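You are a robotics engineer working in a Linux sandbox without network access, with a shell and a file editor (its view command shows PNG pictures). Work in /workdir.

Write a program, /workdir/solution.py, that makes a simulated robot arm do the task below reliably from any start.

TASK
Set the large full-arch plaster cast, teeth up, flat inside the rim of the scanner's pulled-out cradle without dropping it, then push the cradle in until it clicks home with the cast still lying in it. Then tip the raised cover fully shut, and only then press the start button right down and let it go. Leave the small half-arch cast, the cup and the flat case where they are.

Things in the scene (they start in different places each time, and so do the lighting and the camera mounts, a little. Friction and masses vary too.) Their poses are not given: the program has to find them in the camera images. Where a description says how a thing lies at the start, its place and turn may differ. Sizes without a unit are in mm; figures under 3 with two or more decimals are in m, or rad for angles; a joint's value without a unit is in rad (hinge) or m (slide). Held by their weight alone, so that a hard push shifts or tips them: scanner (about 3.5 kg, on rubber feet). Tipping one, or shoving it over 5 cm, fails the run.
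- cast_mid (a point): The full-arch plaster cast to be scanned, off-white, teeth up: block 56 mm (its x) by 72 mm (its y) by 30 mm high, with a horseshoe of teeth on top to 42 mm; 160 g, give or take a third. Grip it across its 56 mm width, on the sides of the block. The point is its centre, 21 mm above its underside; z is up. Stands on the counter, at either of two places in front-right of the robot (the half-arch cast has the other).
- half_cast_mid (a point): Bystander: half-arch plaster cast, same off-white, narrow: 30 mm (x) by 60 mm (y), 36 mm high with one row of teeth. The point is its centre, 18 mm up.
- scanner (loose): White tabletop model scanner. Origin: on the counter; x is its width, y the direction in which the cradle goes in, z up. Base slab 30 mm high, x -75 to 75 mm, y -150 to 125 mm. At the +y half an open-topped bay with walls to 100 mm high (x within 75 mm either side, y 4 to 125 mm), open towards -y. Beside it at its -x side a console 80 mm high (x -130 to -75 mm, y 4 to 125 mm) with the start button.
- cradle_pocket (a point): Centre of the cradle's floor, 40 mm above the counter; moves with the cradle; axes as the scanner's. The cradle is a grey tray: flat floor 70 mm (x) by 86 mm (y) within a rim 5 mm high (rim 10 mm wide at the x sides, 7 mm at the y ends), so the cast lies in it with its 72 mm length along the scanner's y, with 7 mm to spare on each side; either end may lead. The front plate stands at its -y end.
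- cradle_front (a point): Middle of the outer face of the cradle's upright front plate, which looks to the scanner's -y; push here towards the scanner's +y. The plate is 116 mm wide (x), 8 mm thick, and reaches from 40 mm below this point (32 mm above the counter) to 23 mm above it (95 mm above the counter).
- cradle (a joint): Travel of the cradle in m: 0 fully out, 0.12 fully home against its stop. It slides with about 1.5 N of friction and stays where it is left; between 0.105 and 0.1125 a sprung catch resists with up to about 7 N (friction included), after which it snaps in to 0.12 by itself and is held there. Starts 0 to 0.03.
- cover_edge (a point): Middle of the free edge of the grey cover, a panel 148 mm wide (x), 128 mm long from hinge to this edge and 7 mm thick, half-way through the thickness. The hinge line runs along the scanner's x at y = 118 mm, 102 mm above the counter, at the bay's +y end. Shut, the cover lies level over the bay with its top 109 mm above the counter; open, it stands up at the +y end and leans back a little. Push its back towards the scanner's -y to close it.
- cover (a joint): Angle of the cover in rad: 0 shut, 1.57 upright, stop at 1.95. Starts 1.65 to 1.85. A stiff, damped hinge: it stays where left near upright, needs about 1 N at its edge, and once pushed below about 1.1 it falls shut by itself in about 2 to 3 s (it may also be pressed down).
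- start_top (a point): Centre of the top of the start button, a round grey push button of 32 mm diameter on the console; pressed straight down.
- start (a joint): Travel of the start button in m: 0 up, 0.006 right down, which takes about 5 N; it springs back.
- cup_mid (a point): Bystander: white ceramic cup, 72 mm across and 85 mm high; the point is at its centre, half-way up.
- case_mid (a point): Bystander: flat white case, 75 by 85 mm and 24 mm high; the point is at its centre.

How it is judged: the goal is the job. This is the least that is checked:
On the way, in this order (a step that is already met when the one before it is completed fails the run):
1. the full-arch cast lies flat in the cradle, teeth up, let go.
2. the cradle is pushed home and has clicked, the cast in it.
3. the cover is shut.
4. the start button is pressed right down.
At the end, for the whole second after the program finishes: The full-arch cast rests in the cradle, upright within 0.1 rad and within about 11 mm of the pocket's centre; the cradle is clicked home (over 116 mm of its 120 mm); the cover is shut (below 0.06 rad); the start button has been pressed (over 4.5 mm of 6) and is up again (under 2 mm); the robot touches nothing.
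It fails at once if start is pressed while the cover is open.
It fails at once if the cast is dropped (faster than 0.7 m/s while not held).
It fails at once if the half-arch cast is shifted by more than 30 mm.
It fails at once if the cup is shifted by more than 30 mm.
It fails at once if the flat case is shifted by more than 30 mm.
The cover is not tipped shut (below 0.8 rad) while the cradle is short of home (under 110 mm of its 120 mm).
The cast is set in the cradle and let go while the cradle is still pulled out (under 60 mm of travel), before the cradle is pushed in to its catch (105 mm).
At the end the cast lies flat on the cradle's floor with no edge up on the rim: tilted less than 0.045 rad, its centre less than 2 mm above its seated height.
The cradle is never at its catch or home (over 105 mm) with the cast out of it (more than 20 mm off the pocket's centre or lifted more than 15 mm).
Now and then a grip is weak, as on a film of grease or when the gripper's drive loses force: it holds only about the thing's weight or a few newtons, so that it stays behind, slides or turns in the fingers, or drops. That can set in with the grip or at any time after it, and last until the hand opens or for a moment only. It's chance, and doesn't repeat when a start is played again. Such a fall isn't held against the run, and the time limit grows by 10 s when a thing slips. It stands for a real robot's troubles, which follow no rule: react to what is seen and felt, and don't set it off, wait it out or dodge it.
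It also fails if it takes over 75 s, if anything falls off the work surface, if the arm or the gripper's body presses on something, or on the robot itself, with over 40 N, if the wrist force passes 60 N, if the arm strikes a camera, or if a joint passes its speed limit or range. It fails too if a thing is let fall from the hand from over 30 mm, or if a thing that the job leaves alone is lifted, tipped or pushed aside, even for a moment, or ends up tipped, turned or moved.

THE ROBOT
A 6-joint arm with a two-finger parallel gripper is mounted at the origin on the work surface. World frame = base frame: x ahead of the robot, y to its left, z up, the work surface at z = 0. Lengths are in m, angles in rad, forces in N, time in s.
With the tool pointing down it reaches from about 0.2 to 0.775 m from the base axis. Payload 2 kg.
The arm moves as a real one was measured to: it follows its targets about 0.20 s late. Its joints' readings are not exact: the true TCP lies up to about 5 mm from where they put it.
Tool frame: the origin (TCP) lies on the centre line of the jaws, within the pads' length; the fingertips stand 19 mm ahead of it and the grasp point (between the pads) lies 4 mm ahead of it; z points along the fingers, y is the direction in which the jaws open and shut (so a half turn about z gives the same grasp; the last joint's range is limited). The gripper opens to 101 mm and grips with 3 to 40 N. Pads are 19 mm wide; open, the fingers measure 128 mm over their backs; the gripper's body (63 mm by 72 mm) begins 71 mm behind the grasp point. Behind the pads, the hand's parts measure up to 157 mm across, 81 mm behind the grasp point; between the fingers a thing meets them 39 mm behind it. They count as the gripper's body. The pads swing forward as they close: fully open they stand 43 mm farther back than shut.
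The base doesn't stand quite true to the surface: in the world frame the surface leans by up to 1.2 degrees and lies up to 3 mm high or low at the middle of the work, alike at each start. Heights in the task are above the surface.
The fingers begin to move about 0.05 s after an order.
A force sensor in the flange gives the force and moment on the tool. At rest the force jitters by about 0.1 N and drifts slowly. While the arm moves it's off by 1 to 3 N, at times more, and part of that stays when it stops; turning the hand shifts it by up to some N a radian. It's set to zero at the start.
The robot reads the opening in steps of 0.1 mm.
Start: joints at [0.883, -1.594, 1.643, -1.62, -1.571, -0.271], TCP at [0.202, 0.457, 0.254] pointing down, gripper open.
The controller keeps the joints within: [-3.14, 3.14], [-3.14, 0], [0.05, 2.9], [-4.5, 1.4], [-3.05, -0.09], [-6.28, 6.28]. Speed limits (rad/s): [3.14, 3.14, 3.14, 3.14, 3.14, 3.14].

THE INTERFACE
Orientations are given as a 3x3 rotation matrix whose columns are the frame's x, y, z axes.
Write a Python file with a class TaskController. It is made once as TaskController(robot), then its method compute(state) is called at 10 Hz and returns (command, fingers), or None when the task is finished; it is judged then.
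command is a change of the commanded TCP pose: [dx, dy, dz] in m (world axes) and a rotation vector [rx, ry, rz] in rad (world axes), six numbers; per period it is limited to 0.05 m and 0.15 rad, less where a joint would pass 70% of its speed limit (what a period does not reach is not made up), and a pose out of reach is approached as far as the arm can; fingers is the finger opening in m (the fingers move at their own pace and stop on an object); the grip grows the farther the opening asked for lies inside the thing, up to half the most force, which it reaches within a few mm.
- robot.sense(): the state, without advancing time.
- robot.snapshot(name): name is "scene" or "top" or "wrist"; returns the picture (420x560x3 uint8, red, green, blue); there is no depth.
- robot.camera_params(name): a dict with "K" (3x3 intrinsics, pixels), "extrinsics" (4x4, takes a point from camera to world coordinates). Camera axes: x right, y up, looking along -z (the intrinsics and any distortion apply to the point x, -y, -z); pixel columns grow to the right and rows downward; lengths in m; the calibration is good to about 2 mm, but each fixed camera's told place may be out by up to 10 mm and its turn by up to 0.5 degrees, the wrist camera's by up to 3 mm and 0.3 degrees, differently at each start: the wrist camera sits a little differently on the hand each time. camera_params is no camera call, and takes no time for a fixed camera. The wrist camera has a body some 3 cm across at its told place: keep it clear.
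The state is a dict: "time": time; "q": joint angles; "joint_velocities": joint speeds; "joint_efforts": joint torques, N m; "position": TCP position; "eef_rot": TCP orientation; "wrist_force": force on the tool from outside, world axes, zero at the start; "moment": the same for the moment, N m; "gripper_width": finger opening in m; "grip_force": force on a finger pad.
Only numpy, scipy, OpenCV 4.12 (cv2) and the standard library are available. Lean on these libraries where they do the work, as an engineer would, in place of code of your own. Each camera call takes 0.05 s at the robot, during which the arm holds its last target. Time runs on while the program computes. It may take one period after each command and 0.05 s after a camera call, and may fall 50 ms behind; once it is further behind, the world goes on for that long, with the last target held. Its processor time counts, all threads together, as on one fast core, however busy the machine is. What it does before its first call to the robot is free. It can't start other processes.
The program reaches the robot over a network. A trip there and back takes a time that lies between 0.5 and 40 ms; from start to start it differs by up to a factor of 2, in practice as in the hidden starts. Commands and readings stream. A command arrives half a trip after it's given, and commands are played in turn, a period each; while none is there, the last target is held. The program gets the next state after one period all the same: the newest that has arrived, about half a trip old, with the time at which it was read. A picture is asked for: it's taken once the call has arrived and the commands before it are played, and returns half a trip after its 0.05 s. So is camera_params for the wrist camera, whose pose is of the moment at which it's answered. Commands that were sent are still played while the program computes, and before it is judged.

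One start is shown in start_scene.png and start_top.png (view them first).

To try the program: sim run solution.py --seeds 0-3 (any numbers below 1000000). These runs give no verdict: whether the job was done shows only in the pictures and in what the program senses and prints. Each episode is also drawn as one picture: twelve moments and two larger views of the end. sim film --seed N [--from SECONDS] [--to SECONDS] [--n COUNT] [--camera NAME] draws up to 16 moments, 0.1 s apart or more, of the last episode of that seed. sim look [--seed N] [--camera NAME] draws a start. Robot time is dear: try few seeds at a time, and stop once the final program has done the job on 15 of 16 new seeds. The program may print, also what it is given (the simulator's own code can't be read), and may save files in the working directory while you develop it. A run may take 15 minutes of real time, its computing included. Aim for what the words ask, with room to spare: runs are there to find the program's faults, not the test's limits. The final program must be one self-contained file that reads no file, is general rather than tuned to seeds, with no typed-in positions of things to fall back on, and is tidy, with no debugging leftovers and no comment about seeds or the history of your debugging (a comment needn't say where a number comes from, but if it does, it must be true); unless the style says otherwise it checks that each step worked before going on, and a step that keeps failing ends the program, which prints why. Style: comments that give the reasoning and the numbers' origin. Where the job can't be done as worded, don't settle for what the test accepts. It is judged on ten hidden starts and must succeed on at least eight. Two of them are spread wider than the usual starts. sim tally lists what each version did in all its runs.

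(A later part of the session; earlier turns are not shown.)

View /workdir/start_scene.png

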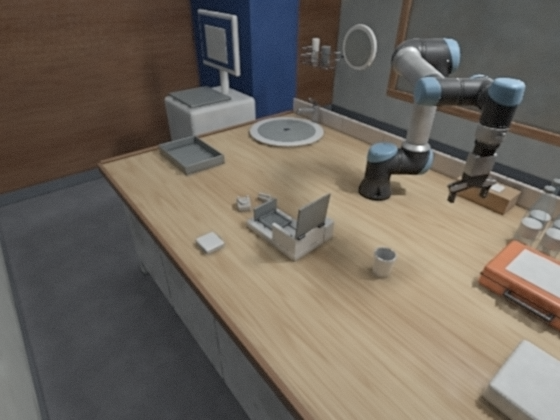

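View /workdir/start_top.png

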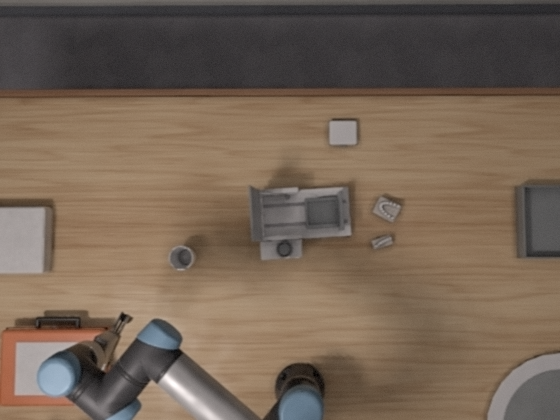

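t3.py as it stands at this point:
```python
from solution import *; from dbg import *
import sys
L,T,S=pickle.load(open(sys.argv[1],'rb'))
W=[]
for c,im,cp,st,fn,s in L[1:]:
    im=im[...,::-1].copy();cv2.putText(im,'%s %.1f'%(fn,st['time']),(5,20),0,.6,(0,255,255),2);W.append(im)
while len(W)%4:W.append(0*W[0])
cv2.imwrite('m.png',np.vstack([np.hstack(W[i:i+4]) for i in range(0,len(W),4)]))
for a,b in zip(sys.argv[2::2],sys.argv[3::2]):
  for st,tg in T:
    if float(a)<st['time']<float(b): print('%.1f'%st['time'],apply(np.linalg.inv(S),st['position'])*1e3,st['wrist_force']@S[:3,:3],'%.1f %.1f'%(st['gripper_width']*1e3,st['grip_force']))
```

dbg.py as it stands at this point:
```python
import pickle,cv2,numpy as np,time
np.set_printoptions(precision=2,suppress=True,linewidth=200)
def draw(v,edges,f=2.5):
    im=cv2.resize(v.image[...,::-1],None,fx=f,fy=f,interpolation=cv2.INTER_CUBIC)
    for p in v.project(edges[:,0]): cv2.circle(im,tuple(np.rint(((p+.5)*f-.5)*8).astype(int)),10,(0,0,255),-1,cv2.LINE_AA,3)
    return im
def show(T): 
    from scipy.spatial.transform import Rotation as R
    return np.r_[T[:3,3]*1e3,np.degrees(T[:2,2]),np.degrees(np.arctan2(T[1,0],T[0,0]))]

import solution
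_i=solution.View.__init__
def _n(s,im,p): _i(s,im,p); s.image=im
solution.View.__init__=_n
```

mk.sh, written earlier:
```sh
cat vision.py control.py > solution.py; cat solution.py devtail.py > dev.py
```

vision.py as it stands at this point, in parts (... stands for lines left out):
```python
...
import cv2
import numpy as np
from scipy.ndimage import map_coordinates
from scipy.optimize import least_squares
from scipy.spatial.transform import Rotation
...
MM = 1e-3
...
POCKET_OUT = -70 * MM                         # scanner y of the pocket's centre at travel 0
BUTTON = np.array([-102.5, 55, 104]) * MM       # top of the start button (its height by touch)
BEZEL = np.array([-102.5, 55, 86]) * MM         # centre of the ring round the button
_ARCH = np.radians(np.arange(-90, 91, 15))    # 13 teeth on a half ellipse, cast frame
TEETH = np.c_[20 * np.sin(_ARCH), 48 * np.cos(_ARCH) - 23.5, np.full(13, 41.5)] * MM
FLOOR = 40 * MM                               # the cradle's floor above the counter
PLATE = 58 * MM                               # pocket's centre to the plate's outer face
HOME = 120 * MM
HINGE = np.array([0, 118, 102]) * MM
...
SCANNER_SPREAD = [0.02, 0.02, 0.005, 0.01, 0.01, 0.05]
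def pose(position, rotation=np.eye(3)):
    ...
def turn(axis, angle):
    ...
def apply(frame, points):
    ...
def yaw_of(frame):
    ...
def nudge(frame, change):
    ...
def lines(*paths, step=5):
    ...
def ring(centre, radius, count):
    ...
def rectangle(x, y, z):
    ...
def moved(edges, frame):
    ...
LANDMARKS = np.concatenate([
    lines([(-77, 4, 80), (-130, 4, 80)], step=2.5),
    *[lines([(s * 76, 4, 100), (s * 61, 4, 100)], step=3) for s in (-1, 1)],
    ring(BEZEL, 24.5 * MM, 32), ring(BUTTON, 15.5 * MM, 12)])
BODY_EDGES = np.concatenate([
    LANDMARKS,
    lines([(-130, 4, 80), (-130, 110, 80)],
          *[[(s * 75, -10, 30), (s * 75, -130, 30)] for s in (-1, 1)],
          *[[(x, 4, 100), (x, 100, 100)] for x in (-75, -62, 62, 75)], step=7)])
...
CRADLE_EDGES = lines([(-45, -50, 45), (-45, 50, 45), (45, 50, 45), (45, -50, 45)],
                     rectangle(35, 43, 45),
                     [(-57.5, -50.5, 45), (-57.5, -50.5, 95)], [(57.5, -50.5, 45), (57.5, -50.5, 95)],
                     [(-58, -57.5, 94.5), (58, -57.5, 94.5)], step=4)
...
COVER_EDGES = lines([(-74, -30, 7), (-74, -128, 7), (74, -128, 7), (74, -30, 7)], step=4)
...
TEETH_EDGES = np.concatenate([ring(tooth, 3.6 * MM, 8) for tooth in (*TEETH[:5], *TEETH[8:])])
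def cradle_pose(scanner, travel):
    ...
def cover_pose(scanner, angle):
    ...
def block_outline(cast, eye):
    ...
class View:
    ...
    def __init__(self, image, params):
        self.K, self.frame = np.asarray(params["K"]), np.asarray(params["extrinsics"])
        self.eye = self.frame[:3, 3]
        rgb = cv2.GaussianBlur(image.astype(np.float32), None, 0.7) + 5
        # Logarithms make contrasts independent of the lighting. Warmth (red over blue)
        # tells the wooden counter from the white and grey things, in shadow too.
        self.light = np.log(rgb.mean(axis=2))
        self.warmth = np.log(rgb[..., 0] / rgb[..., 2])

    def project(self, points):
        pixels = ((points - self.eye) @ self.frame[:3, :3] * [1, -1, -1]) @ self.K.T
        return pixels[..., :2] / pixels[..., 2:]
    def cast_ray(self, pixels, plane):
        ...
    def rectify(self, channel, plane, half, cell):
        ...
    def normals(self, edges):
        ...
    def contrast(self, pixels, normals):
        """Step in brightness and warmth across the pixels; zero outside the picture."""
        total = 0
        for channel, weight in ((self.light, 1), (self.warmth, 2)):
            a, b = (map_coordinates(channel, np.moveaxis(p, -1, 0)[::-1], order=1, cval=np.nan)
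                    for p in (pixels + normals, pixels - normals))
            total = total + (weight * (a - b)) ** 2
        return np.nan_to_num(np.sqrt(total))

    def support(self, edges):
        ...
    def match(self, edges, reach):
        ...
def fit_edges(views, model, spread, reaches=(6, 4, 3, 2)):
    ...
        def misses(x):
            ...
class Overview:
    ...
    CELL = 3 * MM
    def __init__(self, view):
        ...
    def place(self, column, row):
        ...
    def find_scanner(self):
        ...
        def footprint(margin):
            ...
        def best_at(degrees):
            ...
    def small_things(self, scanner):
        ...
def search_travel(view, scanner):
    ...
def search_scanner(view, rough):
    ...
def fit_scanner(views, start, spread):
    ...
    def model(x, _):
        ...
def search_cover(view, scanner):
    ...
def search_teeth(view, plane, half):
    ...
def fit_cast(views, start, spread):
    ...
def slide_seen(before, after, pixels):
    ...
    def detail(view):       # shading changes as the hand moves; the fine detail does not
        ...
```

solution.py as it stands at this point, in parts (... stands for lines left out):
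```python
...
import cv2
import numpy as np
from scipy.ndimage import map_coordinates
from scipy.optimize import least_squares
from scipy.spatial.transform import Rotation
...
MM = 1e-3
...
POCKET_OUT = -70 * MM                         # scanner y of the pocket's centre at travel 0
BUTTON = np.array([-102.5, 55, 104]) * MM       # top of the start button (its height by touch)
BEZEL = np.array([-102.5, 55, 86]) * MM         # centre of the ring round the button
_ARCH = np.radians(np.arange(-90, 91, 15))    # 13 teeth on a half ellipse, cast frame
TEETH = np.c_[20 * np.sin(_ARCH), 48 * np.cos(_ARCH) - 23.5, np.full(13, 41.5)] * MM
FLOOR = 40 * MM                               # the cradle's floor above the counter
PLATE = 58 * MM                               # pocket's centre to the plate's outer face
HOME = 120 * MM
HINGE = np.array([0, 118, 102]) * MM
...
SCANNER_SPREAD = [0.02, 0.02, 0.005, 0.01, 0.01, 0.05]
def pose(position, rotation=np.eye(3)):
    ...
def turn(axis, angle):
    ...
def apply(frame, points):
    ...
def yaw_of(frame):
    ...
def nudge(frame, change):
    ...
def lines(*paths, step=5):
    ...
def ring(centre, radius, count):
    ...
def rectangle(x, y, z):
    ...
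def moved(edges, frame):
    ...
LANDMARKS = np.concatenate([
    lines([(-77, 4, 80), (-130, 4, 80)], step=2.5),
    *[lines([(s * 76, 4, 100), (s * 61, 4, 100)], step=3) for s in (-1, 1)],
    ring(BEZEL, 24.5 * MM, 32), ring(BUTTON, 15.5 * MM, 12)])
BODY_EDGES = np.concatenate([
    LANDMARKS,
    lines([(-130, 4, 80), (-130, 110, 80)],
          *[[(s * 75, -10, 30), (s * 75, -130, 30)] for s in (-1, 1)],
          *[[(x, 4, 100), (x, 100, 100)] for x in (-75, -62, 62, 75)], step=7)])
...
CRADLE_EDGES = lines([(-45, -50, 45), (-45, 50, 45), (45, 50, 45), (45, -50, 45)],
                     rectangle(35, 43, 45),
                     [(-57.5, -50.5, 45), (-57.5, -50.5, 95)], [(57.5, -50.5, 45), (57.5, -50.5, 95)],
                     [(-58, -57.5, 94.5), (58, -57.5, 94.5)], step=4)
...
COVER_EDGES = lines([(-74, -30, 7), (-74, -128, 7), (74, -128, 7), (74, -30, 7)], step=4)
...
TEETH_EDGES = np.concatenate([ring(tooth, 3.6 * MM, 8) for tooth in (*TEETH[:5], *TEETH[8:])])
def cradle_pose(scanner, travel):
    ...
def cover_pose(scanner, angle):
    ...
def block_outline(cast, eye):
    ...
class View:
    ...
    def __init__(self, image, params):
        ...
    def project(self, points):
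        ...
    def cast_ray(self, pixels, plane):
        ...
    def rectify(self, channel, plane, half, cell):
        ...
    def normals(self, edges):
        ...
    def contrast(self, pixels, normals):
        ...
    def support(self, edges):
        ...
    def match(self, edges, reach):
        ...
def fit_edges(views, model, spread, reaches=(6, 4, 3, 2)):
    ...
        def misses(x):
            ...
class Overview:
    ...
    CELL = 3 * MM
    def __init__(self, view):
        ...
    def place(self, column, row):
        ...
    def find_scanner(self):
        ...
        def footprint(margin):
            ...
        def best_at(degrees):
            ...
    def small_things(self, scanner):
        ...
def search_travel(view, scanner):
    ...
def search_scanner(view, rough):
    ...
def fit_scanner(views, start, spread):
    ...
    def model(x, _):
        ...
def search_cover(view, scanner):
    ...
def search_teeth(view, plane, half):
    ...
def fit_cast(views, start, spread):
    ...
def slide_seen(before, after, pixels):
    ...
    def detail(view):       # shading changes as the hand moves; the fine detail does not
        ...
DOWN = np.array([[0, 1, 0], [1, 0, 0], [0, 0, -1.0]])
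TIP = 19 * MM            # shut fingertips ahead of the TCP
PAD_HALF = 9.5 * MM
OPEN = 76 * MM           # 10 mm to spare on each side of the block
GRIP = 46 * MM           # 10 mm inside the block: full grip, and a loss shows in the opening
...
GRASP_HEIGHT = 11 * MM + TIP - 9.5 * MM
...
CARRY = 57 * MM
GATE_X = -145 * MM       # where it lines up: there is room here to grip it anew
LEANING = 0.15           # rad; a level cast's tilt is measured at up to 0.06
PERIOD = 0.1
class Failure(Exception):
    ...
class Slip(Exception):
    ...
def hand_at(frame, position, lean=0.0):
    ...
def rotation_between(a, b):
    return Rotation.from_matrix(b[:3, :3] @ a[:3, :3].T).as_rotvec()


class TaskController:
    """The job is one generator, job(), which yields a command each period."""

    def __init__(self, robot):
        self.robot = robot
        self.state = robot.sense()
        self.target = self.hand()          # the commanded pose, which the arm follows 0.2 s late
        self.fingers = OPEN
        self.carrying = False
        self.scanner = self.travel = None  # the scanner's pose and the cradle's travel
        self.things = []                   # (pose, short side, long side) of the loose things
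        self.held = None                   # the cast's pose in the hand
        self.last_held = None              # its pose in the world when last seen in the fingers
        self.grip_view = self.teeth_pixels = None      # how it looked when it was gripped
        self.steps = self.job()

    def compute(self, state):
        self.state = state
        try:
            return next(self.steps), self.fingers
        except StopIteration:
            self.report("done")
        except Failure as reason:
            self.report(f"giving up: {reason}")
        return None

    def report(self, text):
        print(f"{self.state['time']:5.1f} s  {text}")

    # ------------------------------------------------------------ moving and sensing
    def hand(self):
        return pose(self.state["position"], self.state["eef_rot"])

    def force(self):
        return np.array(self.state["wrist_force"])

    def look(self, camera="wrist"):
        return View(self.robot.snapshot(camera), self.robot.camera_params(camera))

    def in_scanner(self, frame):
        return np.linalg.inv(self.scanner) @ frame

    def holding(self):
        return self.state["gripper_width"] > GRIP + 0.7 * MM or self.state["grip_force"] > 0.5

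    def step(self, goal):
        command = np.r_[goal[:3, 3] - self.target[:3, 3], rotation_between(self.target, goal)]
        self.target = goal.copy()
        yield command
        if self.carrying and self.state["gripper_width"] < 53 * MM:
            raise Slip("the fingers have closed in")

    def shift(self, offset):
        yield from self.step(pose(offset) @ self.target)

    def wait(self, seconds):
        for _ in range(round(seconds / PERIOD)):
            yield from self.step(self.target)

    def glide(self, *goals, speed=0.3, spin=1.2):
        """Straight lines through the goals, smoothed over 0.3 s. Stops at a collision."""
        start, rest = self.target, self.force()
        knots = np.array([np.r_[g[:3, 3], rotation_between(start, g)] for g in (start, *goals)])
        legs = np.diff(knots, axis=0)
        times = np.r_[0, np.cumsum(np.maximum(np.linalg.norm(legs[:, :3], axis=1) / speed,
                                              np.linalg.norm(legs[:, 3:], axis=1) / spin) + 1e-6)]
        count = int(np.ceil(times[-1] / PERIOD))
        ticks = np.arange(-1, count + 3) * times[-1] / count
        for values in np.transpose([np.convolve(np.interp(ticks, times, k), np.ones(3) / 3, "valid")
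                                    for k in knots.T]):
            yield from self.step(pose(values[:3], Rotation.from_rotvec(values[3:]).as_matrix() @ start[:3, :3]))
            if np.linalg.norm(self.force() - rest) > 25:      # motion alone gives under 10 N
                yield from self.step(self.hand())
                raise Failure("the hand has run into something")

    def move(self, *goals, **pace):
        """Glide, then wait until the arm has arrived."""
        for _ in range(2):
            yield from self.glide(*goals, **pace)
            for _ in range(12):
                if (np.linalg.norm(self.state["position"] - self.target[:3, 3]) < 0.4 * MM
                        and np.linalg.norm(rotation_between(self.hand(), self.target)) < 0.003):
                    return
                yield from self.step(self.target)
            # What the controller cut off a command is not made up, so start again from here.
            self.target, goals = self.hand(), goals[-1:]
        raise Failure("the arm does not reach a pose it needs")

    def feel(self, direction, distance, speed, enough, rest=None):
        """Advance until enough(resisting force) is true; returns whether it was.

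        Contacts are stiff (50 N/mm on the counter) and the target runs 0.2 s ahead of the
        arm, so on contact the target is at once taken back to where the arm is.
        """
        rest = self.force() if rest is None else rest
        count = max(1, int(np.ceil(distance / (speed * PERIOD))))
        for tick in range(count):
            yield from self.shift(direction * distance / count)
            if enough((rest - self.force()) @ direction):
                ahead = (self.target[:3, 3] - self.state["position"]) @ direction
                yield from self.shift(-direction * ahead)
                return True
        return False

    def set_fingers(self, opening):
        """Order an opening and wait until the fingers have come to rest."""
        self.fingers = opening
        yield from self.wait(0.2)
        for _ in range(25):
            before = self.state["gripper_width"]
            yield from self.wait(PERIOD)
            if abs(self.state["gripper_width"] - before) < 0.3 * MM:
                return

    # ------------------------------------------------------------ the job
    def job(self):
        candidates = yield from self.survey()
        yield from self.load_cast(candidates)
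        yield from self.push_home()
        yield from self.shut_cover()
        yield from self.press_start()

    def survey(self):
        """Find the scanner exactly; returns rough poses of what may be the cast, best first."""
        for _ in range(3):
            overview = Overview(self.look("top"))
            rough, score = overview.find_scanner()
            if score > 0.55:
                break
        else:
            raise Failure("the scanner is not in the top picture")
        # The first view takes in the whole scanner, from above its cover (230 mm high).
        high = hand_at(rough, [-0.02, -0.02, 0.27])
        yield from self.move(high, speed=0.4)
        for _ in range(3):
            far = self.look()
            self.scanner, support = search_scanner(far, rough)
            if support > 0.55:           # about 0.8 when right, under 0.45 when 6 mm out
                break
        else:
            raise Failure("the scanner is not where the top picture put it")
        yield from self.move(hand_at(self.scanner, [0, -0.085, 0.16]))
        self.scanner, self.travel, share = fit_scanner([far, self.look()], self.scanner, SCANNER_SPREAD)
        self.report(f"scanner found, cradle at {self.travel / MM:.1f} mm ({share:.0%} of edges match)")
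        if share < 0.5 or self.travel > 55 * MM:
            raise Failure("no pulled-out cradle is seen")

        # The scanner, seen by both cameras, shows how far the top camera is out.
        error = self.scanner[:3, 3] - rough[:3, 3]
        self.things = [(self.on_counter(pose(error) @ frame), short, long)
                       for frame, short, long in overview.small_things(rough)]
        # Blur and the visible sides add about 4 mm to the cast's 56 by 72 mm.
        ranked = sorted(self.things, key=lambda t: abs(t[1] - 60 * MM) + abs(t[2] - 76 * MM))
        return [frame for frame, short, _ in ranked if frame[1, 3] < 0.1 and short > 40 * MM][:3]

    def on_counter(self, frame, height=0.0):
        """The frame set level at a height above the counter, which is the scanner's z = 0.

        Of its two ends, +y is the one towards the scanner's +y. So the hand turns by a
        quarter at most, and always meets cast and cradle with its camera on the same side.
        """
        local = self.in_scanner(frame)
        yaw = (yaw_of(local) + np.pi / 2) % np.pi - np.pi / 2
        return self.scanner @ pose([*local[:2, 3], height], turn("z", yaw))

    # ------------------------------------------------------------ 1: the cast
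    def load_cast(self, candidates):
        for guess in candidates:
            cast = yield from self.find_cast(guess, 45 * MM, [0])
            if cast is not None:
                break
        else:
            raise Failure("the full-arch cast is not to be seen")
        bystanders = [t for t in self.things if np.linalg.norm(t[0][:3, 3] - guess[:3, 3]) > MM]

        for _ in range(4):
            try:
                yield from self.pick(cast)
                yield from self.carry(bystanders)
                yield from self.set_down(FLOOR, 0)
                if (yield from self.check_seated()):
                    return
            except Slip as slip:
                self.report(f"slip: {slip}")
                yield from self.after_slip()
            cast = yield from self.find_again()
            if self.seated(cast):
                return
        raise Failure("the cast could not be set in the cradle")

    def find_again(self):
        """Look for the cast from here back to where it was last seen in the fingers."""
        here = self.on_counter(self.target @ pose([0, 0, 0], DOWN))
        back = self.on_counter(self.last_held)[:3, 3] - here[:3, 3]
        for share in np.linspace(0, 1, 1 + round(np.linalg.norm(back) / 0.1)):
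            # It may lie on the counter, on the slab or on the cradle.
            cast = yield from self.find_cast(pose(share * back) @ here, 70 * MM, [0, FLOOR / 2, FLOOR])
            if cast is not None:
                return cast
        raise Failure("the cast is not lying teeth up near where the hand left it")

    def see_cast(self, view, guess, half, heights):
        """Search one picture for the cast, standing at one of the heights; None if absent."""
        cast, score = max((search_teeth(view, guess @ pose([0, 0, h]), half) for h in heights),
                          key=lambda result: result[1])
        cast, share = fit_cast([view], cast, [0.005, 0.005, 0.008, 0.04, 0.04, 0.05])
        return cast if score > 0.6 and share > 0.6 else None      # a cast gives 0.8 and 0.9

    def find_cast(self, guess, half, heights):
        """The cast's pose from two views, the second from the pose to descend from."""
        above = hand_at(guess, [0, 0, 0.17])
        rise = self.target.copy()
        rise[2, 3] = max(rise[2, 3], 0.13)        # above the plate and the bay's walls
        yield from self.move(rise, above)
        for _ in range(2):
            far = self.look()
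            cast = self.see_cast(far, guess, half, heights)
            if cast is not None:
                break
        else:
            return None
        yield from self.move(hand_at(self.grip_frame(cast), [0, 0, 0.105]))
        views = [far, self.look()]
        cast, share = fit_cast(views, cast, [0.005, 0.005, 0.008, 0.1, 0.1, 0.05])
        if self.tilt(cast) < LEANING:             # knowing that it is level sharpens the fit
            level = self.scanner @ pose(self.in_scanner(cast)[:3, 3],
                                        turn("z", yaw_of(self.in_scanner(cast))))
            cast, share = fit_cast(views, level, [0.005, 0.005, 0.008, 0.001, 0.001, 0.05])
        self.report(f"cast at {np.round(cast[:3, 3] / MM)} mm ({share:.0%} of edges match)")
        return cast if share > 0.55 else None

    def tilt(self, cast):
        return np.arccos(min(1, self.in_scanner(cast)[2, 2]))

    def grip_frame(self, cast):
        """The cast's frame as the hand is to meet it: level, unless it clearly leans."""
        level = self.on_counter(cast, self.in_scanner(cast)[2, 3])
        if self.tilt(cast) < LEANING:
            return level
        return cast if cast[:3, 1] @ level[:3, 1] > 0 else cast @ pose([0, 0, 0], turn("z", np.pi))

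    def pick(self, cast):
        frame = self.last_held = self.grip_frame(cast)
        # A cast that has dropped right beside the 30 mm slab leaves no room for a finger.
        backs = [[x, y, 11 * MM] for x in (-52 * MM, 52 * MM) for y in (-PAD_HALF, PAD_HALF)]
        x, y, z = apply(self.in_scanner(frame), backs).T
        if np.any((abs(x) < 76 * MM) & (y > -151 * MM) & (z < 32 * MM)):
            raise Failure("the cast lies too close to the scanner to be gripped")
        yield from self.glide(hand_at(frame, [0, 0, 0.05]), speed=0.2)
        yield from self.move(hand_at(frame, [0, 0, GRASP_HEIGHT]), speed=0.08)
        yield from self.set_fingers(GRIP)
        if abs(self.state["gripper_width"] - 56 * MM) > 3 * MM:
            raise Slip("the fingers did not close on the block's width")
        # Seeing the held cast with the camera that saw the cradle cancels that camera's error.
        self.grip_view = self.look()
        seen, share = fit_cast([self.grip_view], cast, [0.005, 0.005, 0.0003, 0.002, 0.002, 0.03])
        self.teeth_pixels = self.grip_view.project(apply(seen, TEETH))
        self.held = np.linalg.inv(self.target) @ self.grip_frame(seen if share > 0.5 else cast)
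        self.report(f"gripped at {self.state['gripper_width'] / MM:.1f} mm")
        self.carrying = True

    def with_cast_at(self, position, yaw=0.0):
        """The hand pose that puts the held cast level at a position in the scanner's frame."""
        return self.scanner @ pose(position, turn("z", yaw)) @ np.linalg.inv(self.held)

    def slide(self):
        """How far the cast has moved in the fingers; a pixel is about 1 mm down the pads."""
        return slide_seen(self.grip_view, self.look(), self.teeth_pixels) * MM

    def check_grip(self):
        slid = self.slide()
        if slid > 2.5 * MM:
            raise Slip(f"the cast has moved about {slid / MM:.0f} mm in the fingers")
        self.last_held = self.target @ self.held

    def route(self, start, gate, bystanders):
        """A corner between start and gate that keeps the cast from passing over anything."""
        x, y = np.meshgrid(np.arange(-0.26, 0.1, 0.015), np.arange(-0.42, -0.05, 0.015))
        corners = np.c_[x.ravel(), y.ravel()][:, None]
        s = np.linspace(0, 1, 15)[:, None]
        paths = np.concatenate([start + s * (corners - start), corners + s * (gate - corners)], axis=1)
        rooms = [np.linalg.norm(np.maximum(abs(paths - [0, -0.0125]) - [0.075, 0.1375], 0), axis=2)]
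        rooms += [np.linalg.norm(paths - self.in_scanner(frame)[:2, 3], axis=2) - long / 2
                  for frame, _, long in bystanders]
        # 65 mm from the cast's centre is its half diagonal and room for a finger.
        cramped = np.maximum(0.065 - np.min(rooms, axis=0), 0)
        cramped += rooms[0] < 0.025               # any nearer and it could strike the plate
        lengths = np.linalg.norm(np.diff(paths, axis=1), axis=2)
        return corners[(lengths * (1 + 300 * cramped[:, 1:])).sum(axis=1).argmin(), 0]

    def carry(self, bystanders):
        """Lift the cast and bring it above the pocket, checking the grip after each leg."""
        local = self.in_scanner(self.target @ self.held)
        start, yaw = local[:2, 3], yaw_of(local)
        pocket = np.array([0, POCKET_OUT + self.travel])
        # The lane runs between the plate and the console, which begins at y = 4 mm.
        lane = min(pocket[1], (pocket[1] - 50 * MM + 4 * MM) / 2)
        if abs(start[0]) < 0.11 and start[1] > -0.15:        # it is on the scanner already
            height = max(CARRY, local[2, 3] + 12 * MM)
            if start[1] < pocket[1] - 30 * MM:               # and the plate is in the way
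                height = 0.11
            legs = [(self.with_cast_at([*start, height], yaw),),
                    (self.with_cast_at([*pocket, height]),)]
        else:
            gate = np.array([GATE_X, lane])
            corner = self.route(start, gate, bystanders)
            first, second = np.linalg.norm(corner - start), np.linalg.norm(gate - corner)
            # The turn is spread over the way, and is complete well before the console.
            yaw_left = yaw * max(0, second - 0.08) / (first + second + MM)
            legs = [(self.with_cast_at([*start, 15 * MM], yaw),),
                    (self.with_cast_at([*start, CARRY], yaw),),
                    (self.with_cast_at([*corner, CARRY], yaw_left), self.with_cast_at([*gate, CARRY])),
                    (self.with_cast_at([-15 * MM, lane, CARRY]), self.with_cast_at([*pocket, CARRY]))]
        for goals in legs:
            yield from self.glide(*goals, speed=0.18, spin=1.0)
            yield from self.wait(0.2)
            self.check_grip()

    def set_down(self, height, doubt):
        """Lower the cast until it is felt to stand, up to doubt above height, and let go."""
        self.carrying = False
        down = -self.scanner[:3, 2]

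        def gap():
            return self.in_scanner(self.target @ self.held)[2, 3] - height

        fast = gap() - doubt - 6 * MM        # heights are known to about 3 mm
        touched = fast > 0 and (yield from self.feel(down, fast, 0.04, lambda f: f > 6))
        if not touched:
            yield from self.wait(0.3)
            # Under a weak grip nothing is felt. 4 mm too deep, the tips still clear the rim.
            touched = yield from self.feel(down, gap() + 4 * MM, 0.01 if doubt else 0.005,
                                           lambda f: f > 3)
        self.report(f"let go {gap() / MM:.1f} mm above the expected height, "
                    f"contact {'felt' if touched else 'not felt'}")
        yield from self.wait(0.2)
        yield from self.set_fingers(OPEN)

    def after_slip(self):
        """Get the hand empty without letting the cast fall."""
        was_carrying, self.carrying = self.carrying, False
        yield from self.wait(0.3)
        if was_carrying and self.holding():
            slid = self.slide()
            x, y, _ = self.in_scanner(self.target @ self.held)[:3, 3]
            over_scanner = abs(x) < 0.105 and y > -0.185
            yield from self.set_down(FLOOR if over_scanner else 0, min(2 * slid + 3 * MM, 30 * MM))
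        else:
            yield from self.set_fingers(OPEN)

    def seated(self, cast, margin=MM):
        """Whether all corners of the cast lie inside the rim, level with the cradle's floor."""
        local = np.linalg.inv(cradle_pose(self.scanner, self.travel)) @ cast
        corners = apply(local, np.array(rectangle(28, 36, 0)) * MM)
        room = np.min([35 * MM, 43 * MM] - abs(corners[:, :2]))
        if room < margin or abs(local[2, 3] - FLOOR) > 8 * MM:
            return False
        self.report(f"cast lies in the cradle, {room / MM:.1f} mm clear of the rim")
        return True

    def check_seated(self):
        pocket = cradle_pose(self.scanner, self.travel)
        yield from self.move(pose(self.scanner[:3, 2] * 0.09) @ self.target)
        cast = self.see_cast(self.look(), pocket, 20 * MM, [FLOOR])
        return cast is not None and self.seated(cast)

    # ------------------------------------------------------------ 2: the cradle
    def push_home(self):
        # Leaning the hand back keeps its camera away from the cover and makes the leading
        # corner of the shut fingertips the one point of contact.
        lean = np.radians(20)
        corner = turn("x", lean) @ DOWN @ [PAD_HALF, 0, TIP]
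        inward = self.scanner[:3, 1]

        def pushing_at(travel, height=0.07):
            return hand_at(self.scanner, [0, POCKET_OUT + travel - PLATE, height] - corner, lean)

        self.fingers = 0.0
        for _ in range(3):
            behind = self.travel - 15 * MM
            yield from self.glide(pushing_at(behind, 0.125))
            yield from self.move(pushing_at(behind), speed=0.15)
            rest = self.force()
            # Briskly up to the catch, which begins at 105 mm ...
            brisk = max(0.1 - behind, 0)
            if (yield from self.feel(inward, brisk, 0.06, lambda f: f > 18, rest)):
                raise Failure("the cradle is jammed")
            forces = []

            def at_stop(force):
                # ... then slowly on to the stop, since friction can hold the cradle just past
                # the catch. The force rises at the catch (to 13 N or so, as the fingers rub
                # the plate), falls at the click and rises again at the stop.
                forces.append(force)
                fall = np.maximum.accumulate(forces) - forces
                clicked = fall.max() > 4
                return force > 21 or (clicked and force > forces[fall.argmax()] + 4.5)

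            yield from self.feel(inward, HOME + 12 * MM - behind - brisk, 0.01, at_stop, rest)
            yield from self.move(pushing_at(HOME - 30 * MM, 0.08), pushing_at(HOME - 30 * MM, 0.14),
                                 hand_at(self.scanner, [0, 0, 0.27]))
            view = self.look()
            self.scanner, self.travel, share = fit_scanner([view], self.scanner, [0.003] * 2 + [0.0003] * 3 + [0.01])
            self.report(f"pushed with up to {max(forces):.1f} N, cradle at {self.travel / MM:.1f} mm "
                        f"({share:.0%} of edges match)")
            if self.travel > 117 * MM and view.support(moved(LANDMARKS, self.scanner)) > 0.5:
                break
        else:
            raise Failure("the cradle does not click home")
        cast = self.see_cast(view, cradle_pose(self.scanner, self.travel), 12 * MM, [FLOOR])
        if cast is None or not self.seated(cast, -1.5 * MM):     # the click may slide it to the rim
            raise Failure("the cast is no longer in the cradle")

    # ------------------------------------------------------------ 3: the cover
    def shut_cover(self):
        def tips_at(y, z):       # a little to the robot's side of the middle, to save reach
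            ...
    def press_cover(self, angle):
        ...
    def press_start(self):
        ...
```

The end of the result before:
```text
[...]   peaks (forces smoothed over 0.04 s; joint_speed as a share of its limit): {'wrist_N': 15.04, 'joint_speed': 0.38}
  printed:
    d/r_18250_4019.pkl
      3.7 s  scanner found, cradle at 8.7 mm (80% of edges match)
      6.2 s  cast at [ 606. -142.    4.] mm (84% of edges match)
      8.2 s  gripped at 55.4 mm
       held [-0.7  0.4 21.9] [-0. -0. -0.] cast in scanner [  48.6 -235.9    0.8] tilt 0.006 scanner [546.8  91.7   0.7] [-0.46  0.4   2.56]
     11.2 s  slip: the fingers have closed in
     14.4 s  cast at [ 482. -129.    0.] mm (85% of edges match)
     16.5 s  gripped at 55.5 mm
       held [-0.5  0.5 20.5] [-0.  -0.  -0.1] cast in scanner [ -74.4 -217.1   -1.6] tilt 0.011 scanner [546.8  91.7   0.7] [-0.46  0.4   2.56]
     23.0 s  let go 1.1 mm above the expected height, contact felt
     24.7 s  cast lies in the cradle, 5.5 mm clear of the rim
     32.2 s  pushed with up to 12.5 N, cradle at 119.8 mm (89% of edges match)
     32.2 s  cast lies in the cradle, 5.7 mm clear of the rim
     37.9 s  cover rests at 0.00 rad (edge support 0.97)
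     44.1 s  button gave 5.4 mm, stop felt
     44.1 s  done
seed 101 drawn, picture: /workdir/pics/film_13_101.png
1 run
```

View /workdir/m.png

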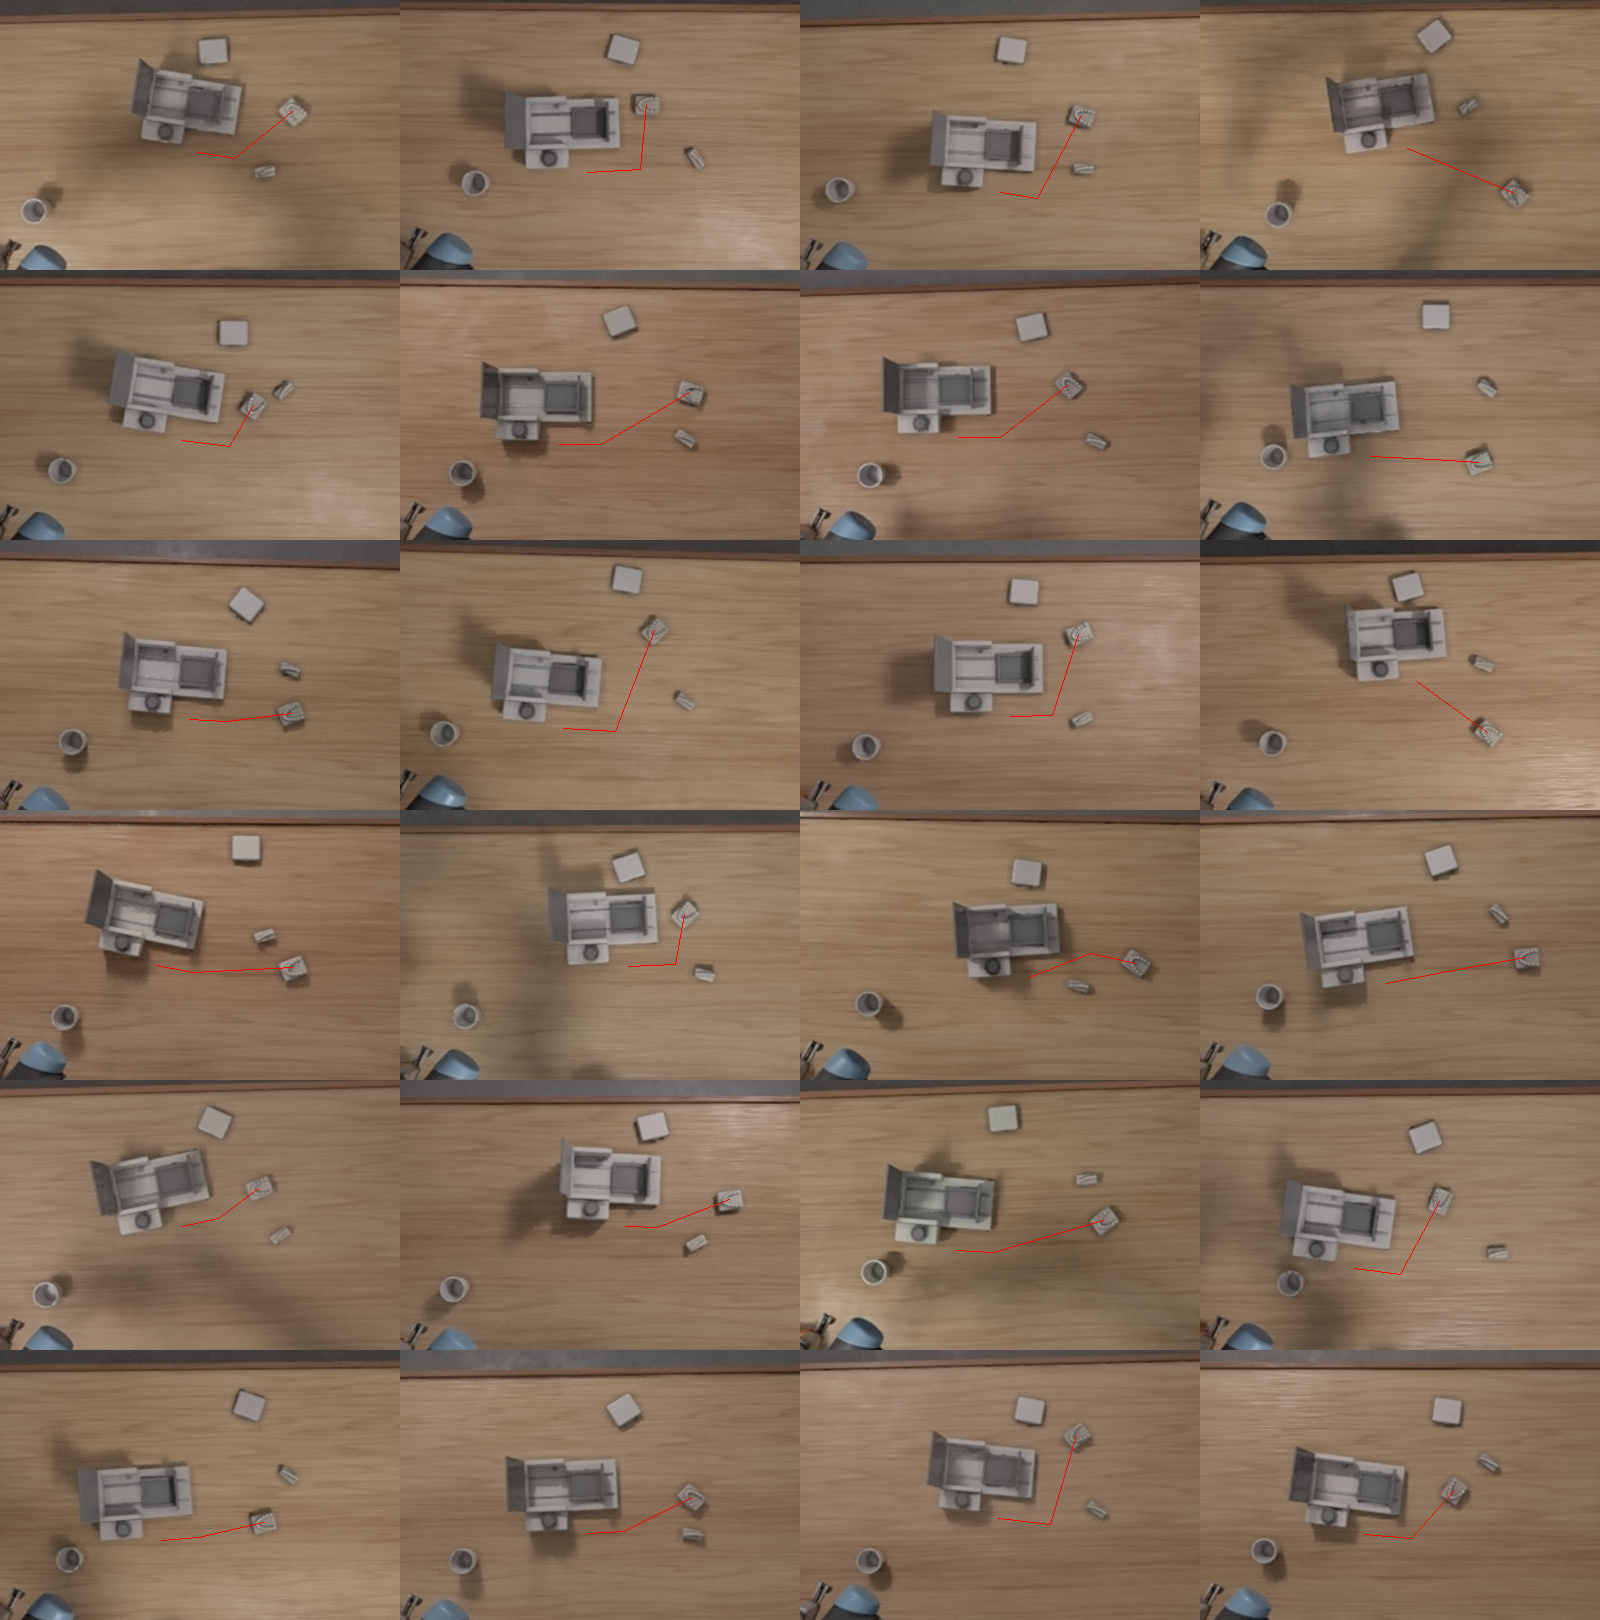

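```bash
cd /workdir; python3 t3.py d/r_18142_9768.pkl 15.4 22.5 | awk 'NR%2'; (cat dev.py slip_tail.py; echo "A,B,W=45,48,.058") > e3.py; (cat dev.py slip_tail.py; echo "A,B,W=43,46,.058") > e4.py; sim run e3.py --seeds 101;sim run e4.py --seeds 101
```

```text
15.5 [ -10.2  -250.15   21.32] [-1.87  2.04  3.5 ] 55.4 21.9
15.8 [ -10.51 -250.05   22.6 ] [-1.97  1.17 -1.33] 55.5 17.1
16.0 [ -10.43 -250.09   30.36] [-1.59  1.89 -1.03] 55.5 17.1
16.3 [ -10.43 -250.08   35.62] [-1.87  1.9  -1.27] 55.5 17.1
16.5 [ -10.54 -250.05   42.05] [-1.73  0.61 -1.99] 55.5 17.1
16.7 [ -10.28 -250.16   61.23] [-0.77  1.53 -2.27] 55.5 17.1
16.9 [ -10.24 -250.17   74.61] [-1.25  1.86 -0.5 ] 55.5 17.1
17.2 [ -12.08 -249.4    77.65] [-1.05  2.14 -1.51] 55.5 17.1
17.4 [ -25.91 -243.53   77.9 ] [ 1.27  2.87 -1.42] 55.5 17.1
17.6 [ -51.29 -232.68   78.13] [ 0.1   1.44 -1.26] 55.5 17.1
17.8 [ -79.35 -220.7    78.24] [-0.17  1.81 -1.91] 55.5 17.2
18.0 [-107.77 -208.5    78.28] [-0.53  1.98  0.01] 55.5 17.2
18.2 [-130.38 -191.52   78.17] [-1.02  0.63 -1.56] 55.5 17.2
18.4 [-139.07 -163.46   78.  ] [-0.63  0.9  -0.72] 55.5 17.2
18.6 [-141.48 -130.24   77.92] [ 1.03 -0.45 -2.11] 55.5 17.2
18.8 [-142.86  -96.17   77.9 ] [-1.43 -0.19 -1.9 ] 55.5 17.2
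19.0 [-144.08  -69.59   77.9 ] [ 0.19  1.2  -1.91] 55.5 17.2
19.3 [-144.64  -59.48   77.88] [-0.36 -0.41 -1.34] 55.5 17.2
19.5 [-137.39  -58.99   77.98] [-1.32  0.27 -1.64] 55.5 17.2
19.7 [-113.63  -59.01   78.24] [-1.31  0.34 -1.55] 55.5 17.2
19.9 [-82.76 -59.06  78.3 ] [-0.64  0.43 -1.7 ] 55.5 17.2
20.1 [-50.7  -59.08  78.27] [-0.03 -0.09 -1.64] 55.5 17.2
20.3 [-20.3  -59.11  78.15] [-0.43  1.18 -1.95] 55.5 17.2
20.5 [ -3.81 -59.08  77.87] [ 0.82  0.72 -0.59] 55.5 17.2
20.8 [  0.12 -59.03  76.68] [-0.25  0.55 -0.63] 55.5 17.2
21.0 [  0.27 -59.03  70.92] [ 0.65  0.35 -1.51] 55.5 17.2
21.2 [  0.24 -59.03  67.48] [ 0.3   1.25 -0.51] 55.5 17.2
21.4 [  0.27 -59.03  66.78] [-0.39  0.96 -0.54] 55.5 17.2
21.6 [  0.27 -59.03  65.91] [-0.28  0.46 -0.8 ] 55.5 17.2
21.8 [  0.27 -59.03  64.93] [ 0.45  0.42 -0.92] 55.5 17.2
22.0 [  0.27 -59.04  63.93] [ 0.17  0.58 -0.12] 55.5 17.2
22.2 [  0.34 -59.04  63.1 ] [-1.04 -0.02  2.54] 55.5 17.9
22.4 [  0.32 -59.04  62.59] [-0.05  0.79 -0.19] 55.5 18.0
seed 101: ran (26.52 s, 0.53 s of it while the program computed)
  peaks (forces smoothed over 0.04 s; joint_speed as a share of its limit): {'wrist_N': 16.52, 'joint_speed': 0.38}
  printed:
    d/r_18360_4019.pkl
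      3.6 s  scanner found, cradle at 8.6 mm (81% of edges match)
      6.3 s  cast at [ 606. -142.    3.] mm (81% of edges match)
      8.3 s  gripped at 55.4 mm
       held [-1.1  0.5 22.3] [-0. -0.  0.] cast in scanner [  48.7 -235.9    0.8] tilt 0.011 scanner [546.8  91.8   0.7] [-0.45  0.38  2.56]
       slid 18.2 gf 1.1
     13.5 s  slip: the cast has moved about 18 mm in the fingers
       slid 19.2 gf 18.9
     14.6 s  let go 17.1 mm above the expected height, contact felt
     17.3 s  cast at [547.  32.  46.] mm (91% of edges match)
     17.3 s  cast lies in the cradle, 5.2 mm clear of the rim
     25.0 s  pushed with up to 14.7 N, cradle at 119.7 mm (90% of edges match)
     25.0 s  giving up: the cast is no longer in the cradle
seed 101 drawn, picture: /workdir/pics/film_14_101.png
1 run
seed 101: ran (26.63 s, 0.64 s of it while the program computed)
  peaks (forces smoothed over 0.04 s; joint_speed as a share of its limit): {'wrist_N': 19.59, 'joint_speed': 0.38}
  printed:
    d/r_18421_4019.pkl
      3.7 s  scanner found, cradle at 8.7 mm (80% of edges match)
      6.3 s  cast at [ 606. -142.    3.] mm (83% of edges match)
      8.3 s  gripped at 55.4 mm
       held [-0.8  0.4 22. ] [ 0.   0.  -0.1] cast in scanner [  48.7 -235.9    0.7] tilt 0.008 scanner [546.8  91.7   0.7] [-0.47  0.4   2.56]
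       slid 30.0 gf 19.0
     13.5 s  slip: the cast has moved about 30 mm in the fingers
       slid 30.0 gf 19.3
     14.6 s  let go 17.3 mm above the expected height, contact felt
     17.4 s  cast at [551.  32.  45.] mm (92% of edges match)
     17.4 s  cast lies in the cradle, 5.4 mm clear of the rim
     25.1 s  pushed with up to 11.5 N, cradle at 119.8 mm (90% of edges match)
     25.1 s  giving up: the cast is no longer in the cradle
seed 101 drawn, picture: /workdir/pics/film_15_101.png
1 run
```

```bash
cd /workdir; cat > t10.py <<'E'
from solution import *; from dbg import *
import sys
out=[]
for f in sys.argv[1:]:
  L,T,S=pickle.load(open(f,'rb'))
  l=[l for l in L if l[4]=='push_home'][-1];v=View(l[1],l[2])
  P=cradle_pose(S,.12)
  C,sc=search_teeth(v,P@pose([0,0,.04]),.012);C2,sh=fit_cast([v],C,[0.005, 0.005, 0.008, 0.04, 0.04, 0.05]);C3,sh3=fit_cast([v],C,[0.005, 0.005, 0.001, 0.002, 0.002, 0.05])
  print(f,'%.2f %.2f %.2f'%(sc,sh,sh3),show(np.linalg.inv(P)@C2),show(np.linalg.inv(P)@C3))
  out.append(draw(v,moved(np.concatenate([block_outline(C2,v.eye),TEETH_EDGES]),C2),5)[50:850,1100:1700])
cv2.imwrite('m.png',np.hstack(out[:3]))
E
python3 t10.py d/r_18360_4019.pkl d/r_18421_4019.pkl d/r_18250_4019.pkl d/r_18142_9768.pkl d/r_17808_2535.pkl
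```

View /workdir/m.png

```text
d/r_18360_4019.pkl 0.81 0.98 0.98 [-1.77  0.94 48.59  0.1  -1.66  0.02] [-1.71  0.72 48.64  0.   -1.1   0.04]
d/r_18421_4019.pkl 0.82 0.98 0.98 [ 1.57  1.03 48.11 -0.27 -1.81 -0.12] [ 1.41  0.77 48.43 -0.01 -1.17 -0.14]
d/r_18250_4019.pkl 0.81 0.97 0.98 [-0.13  1.1  47.4   0.1  -1.7   0.03] [-0.08  0.84 47.68  0.   -1.03  0.03]
d/r_18142_9768.pkl 0.81 0.99 1.00 [ 0.48 -0.79 44.64  0.12 -2.04  0.15] [ 0.53 -1.05 44.88  0.   -1.37  0.14]
d/r_17808_2535.pkl 0.77 0.96 0.97 [ 0.3  -2.22 45.15 -0.42 -1.2   0.22] [ 0.06 -2.45 45.44 -0.01 -0.45  0.27]
```

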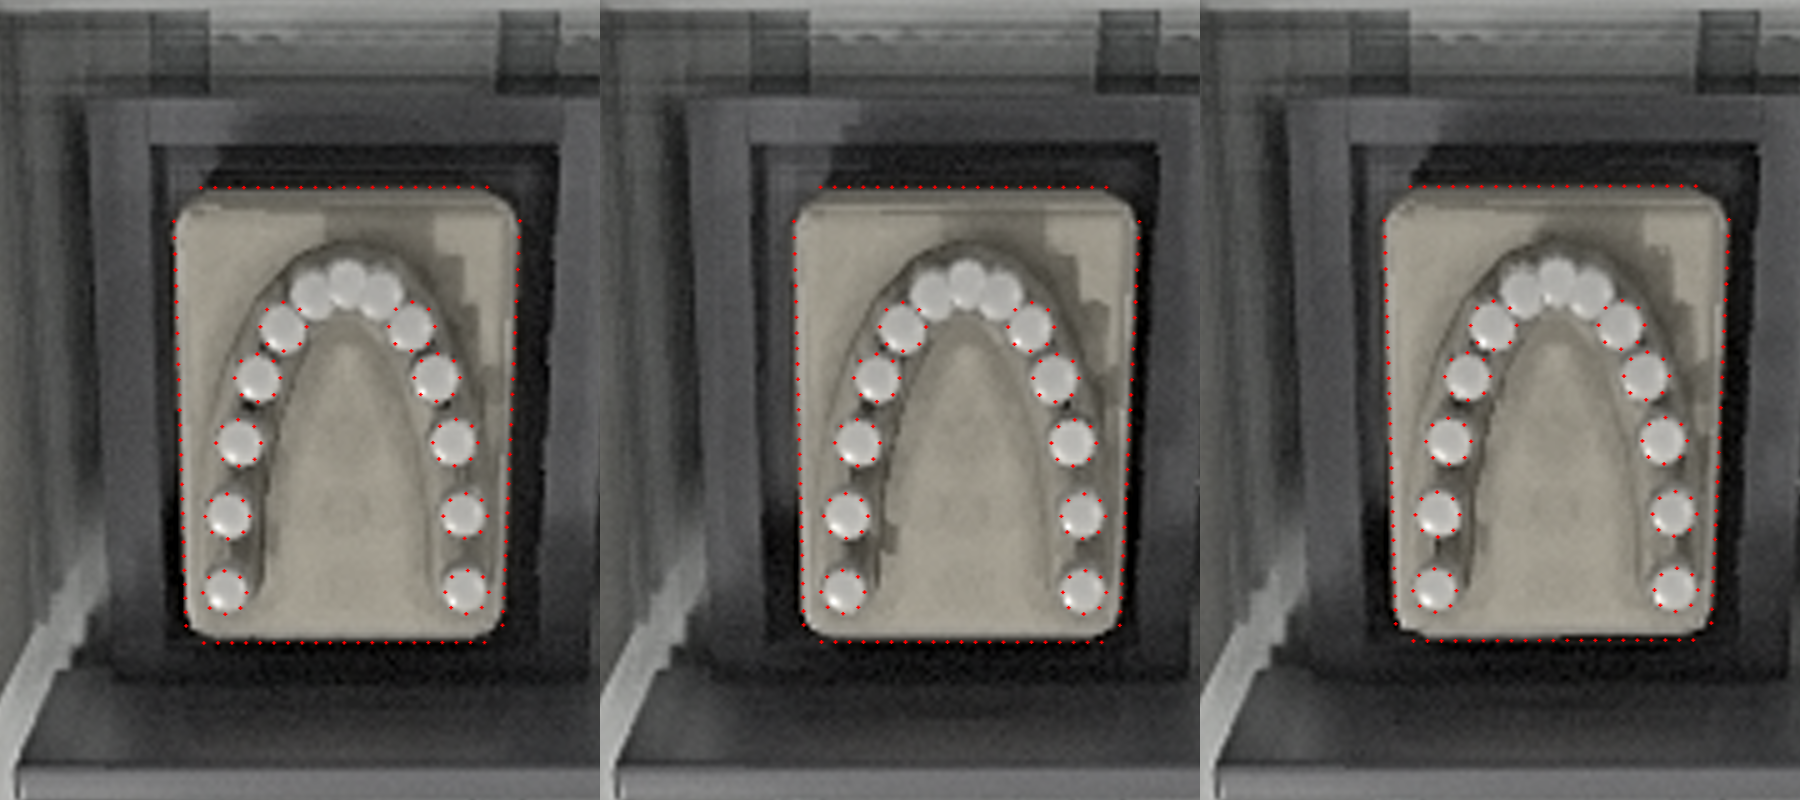

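```bash
cd /workdir; cat > t11.py <<'E'
from solution import *; from dbg import *
import sys,glob
for f in sorted(glob.glob('d/r_*.pkl')):
  L,T,S=pickle.load(open(f,'rb'))
  G=lambda n:[View(l[1],l[2]) for l in L if l[4]==n]
  V=G('survey');r,sc=Overview(V[0]).find_scanner();s1,su=search_scanner(V[1],r);S,tr,sh=fit_scanner(V[1:],s1,SCANNER_SPREAD)
  o='sup %.2f sh %.2f'%(su,sh)+str(show(S)[2:5])
  F=G('find_cast')[:2];p=[l[3]['position'] for l in L if l[4]=='find_cast'][1]
  C,sc=search_teeth(F[0],pose([*p[:2],0]),.03);C,sh=fit_cast(F,C,[0.005, 0.005, 0.008, 0.001, 0.001, 0.05]);o+=' counter z %.1f sh %.2f'%((np.linalg.inv(S)@C)[2,3]*1e3,sh)
  for n,t in(('check_seated',tr),('push_home',.12)):
    for v in G(n)[-1:]:
      P=cradle_pose(S,t);C,sc=search_teeth(v,P@pose([0,0,.04]),.02);C2,sh=fit_cast([v],C,[0.005, 0.005, 0.008, 0.04, 0.04, 0.05]);o+=' | %.2f z %.1f'%(sh,(np.linalg.inv(P)@C2)[2,3]*1e3)
  S2,t,sh=fit_scanner(G('push_home')[-1:],S,[0.003] * 2 + [0.0003] * 3 + [0.01]);o+=' tr %.1f sup %.2f'%(t*1e3,G('push_home')[-1].support(moved(LANDMARKS,S2)))
  for v in G('shut_cover')[-1:]:o+=' cover %.2f %.2f'%search_cover(v,S2)
  print(o)
E
python3 t11.py; cp vision.py vision_old.py; python3 - <<'E'
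s=open('vision.py').read()
s=s.replace('''        self.warmth = np.log(rgb[..., 0] / rgb[..., 2])
''','''        self.warmth = np.log(rgb[..., 0] / rgb[..., 2])
        # A logarithm would draw an edge towards its dark side, so for edges the brightness
        # is taken relative to its surroundings instead.
        self.relief = rgb.mean(axis=2) / cv2.GaussianBlur(rgb.mean(axis=2), None, 6)
''').replace("((self.light, 1), (self.warmth, 2))","((self.relief, 1), (self.warmth, 2))")
open('vision.py','w').write(s)
E
sh mk.sh; echo; python3 t11.py
```

```text
sup 0.88 sh 0.77[-1.3  -0.39  0.05] counter z 0.6 sh 0.91 | 0.87 z 42.5 | 0.96 z 45.2 tr 119.2 sup 0.82 cover 0.00 0.94
sup 0.82 sh 0.78[ 1.51 -0.23  0.14] counter z -1.1 sh 0.88 | 0.82 z 42.5 | 0.97 z 46.6 tr 119.5 sup 0.80
sup 0.84 sh 0.80[ 2.15 -0.38  0.31] counter z -3.3 sh 0.92 | 0.87 z 42.1 | 0.95 z 44.1 tr 105.3 sup 0.84 cover -0.02 0.83
sup 0.83 sh 0.72[-0.12 -0.46  0.1 ] counter z -1.6 sh 0.85 | 0.94 z 41.5 | 0.93 z 49.9 tr 120.0 sup 0.86 cover 0.05 0.83
sup 0.77 sh 0.74[ 0.69 -0.41  0.3 ] counter z 0.4 sh 0.82 | 0.91 z 41.9 | 0.99 z 44.7 tr 119.6 sup 0.82 cover 0.01 0.93
sup 0.83 sh 0.80[ 0.68 -0.46  0.4 ] counter z 0.8 sh 0.84 | 0.94 z 42.9 | 0.97 z 48.1 tr 119.8 sup 0.83 cover 0.00 0.97
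sup 0.81 sh 0.81[ 0.7  -0.45  0.38] counter z 0.8 sh 0.82 | 0.99 z 49.3 tr 119.7 sup 0.83
sup 0.83 sh 0.80[ 0.67 -0.47  0.4 ] counter z 0.8 sh 0.83 | 0.98 z 48.6 tr 119.8 sup 0.83

sup 0.85 sh 0.79[-1.27 -0.32  0.03] counter z 0.1 sh 0.82 | 0.94 z 42.1 | 0.96 z 43.8 tr 119.3 sup 0.77 cover 0.00 0.92
sup 0.77 sh 0.79[ 1.49 -0.25  0.16] counter z -1.1 sh 0.88 | 0.87 z 41.4 | 0.97 z 45.3 tr 119.7 sup 0.77
sup 0.80 sh 0.79[ 2.1  -0.32  0.39] counter z -3.7 sh 0.92 | 0.87 z 41.5 | 0.95 z 43.7 tr 105.4 sup 0.81 cover -0.01 0.82
sup 0.78 sh 0.72[-0.07 -0.41  0.12] counter z -1.4 sh 0.84 | 0.97 z 40.6 | 0.98 z 45.9 tr 120.2 sup 0.80 cover 0.05 0.82
sup 0.71 sh 0.75[ 0.54 -0.35  0.32] counter z 0.3 sh 0.83 | 0.92 z 42.2 | 0.99 z 43.9 tr 119.7 sup 0.75 cover 0.01 0.90
sup 0.78 sh 0.81[ 0.65 -0.47  0.47] counter z 0.4 sh 0.84 | 0.97 z 42.3 | 0.99 z 45.6 tr 119.8 sup 0.79 cover 0.00 0.95
sup 0.78 sh 0.81[ 0.66 -0.45  0.46] counter z 0.4 sh 0.82 | 0.99 z 45.7 tr 119.7 sup 0.78
sup 0.78 sh 0.81[ 0.65 -0.47  0.48] counter z 0.3 sh 0.85 | 0.99 z 45.8 tr 119.9 sup 0.79
```

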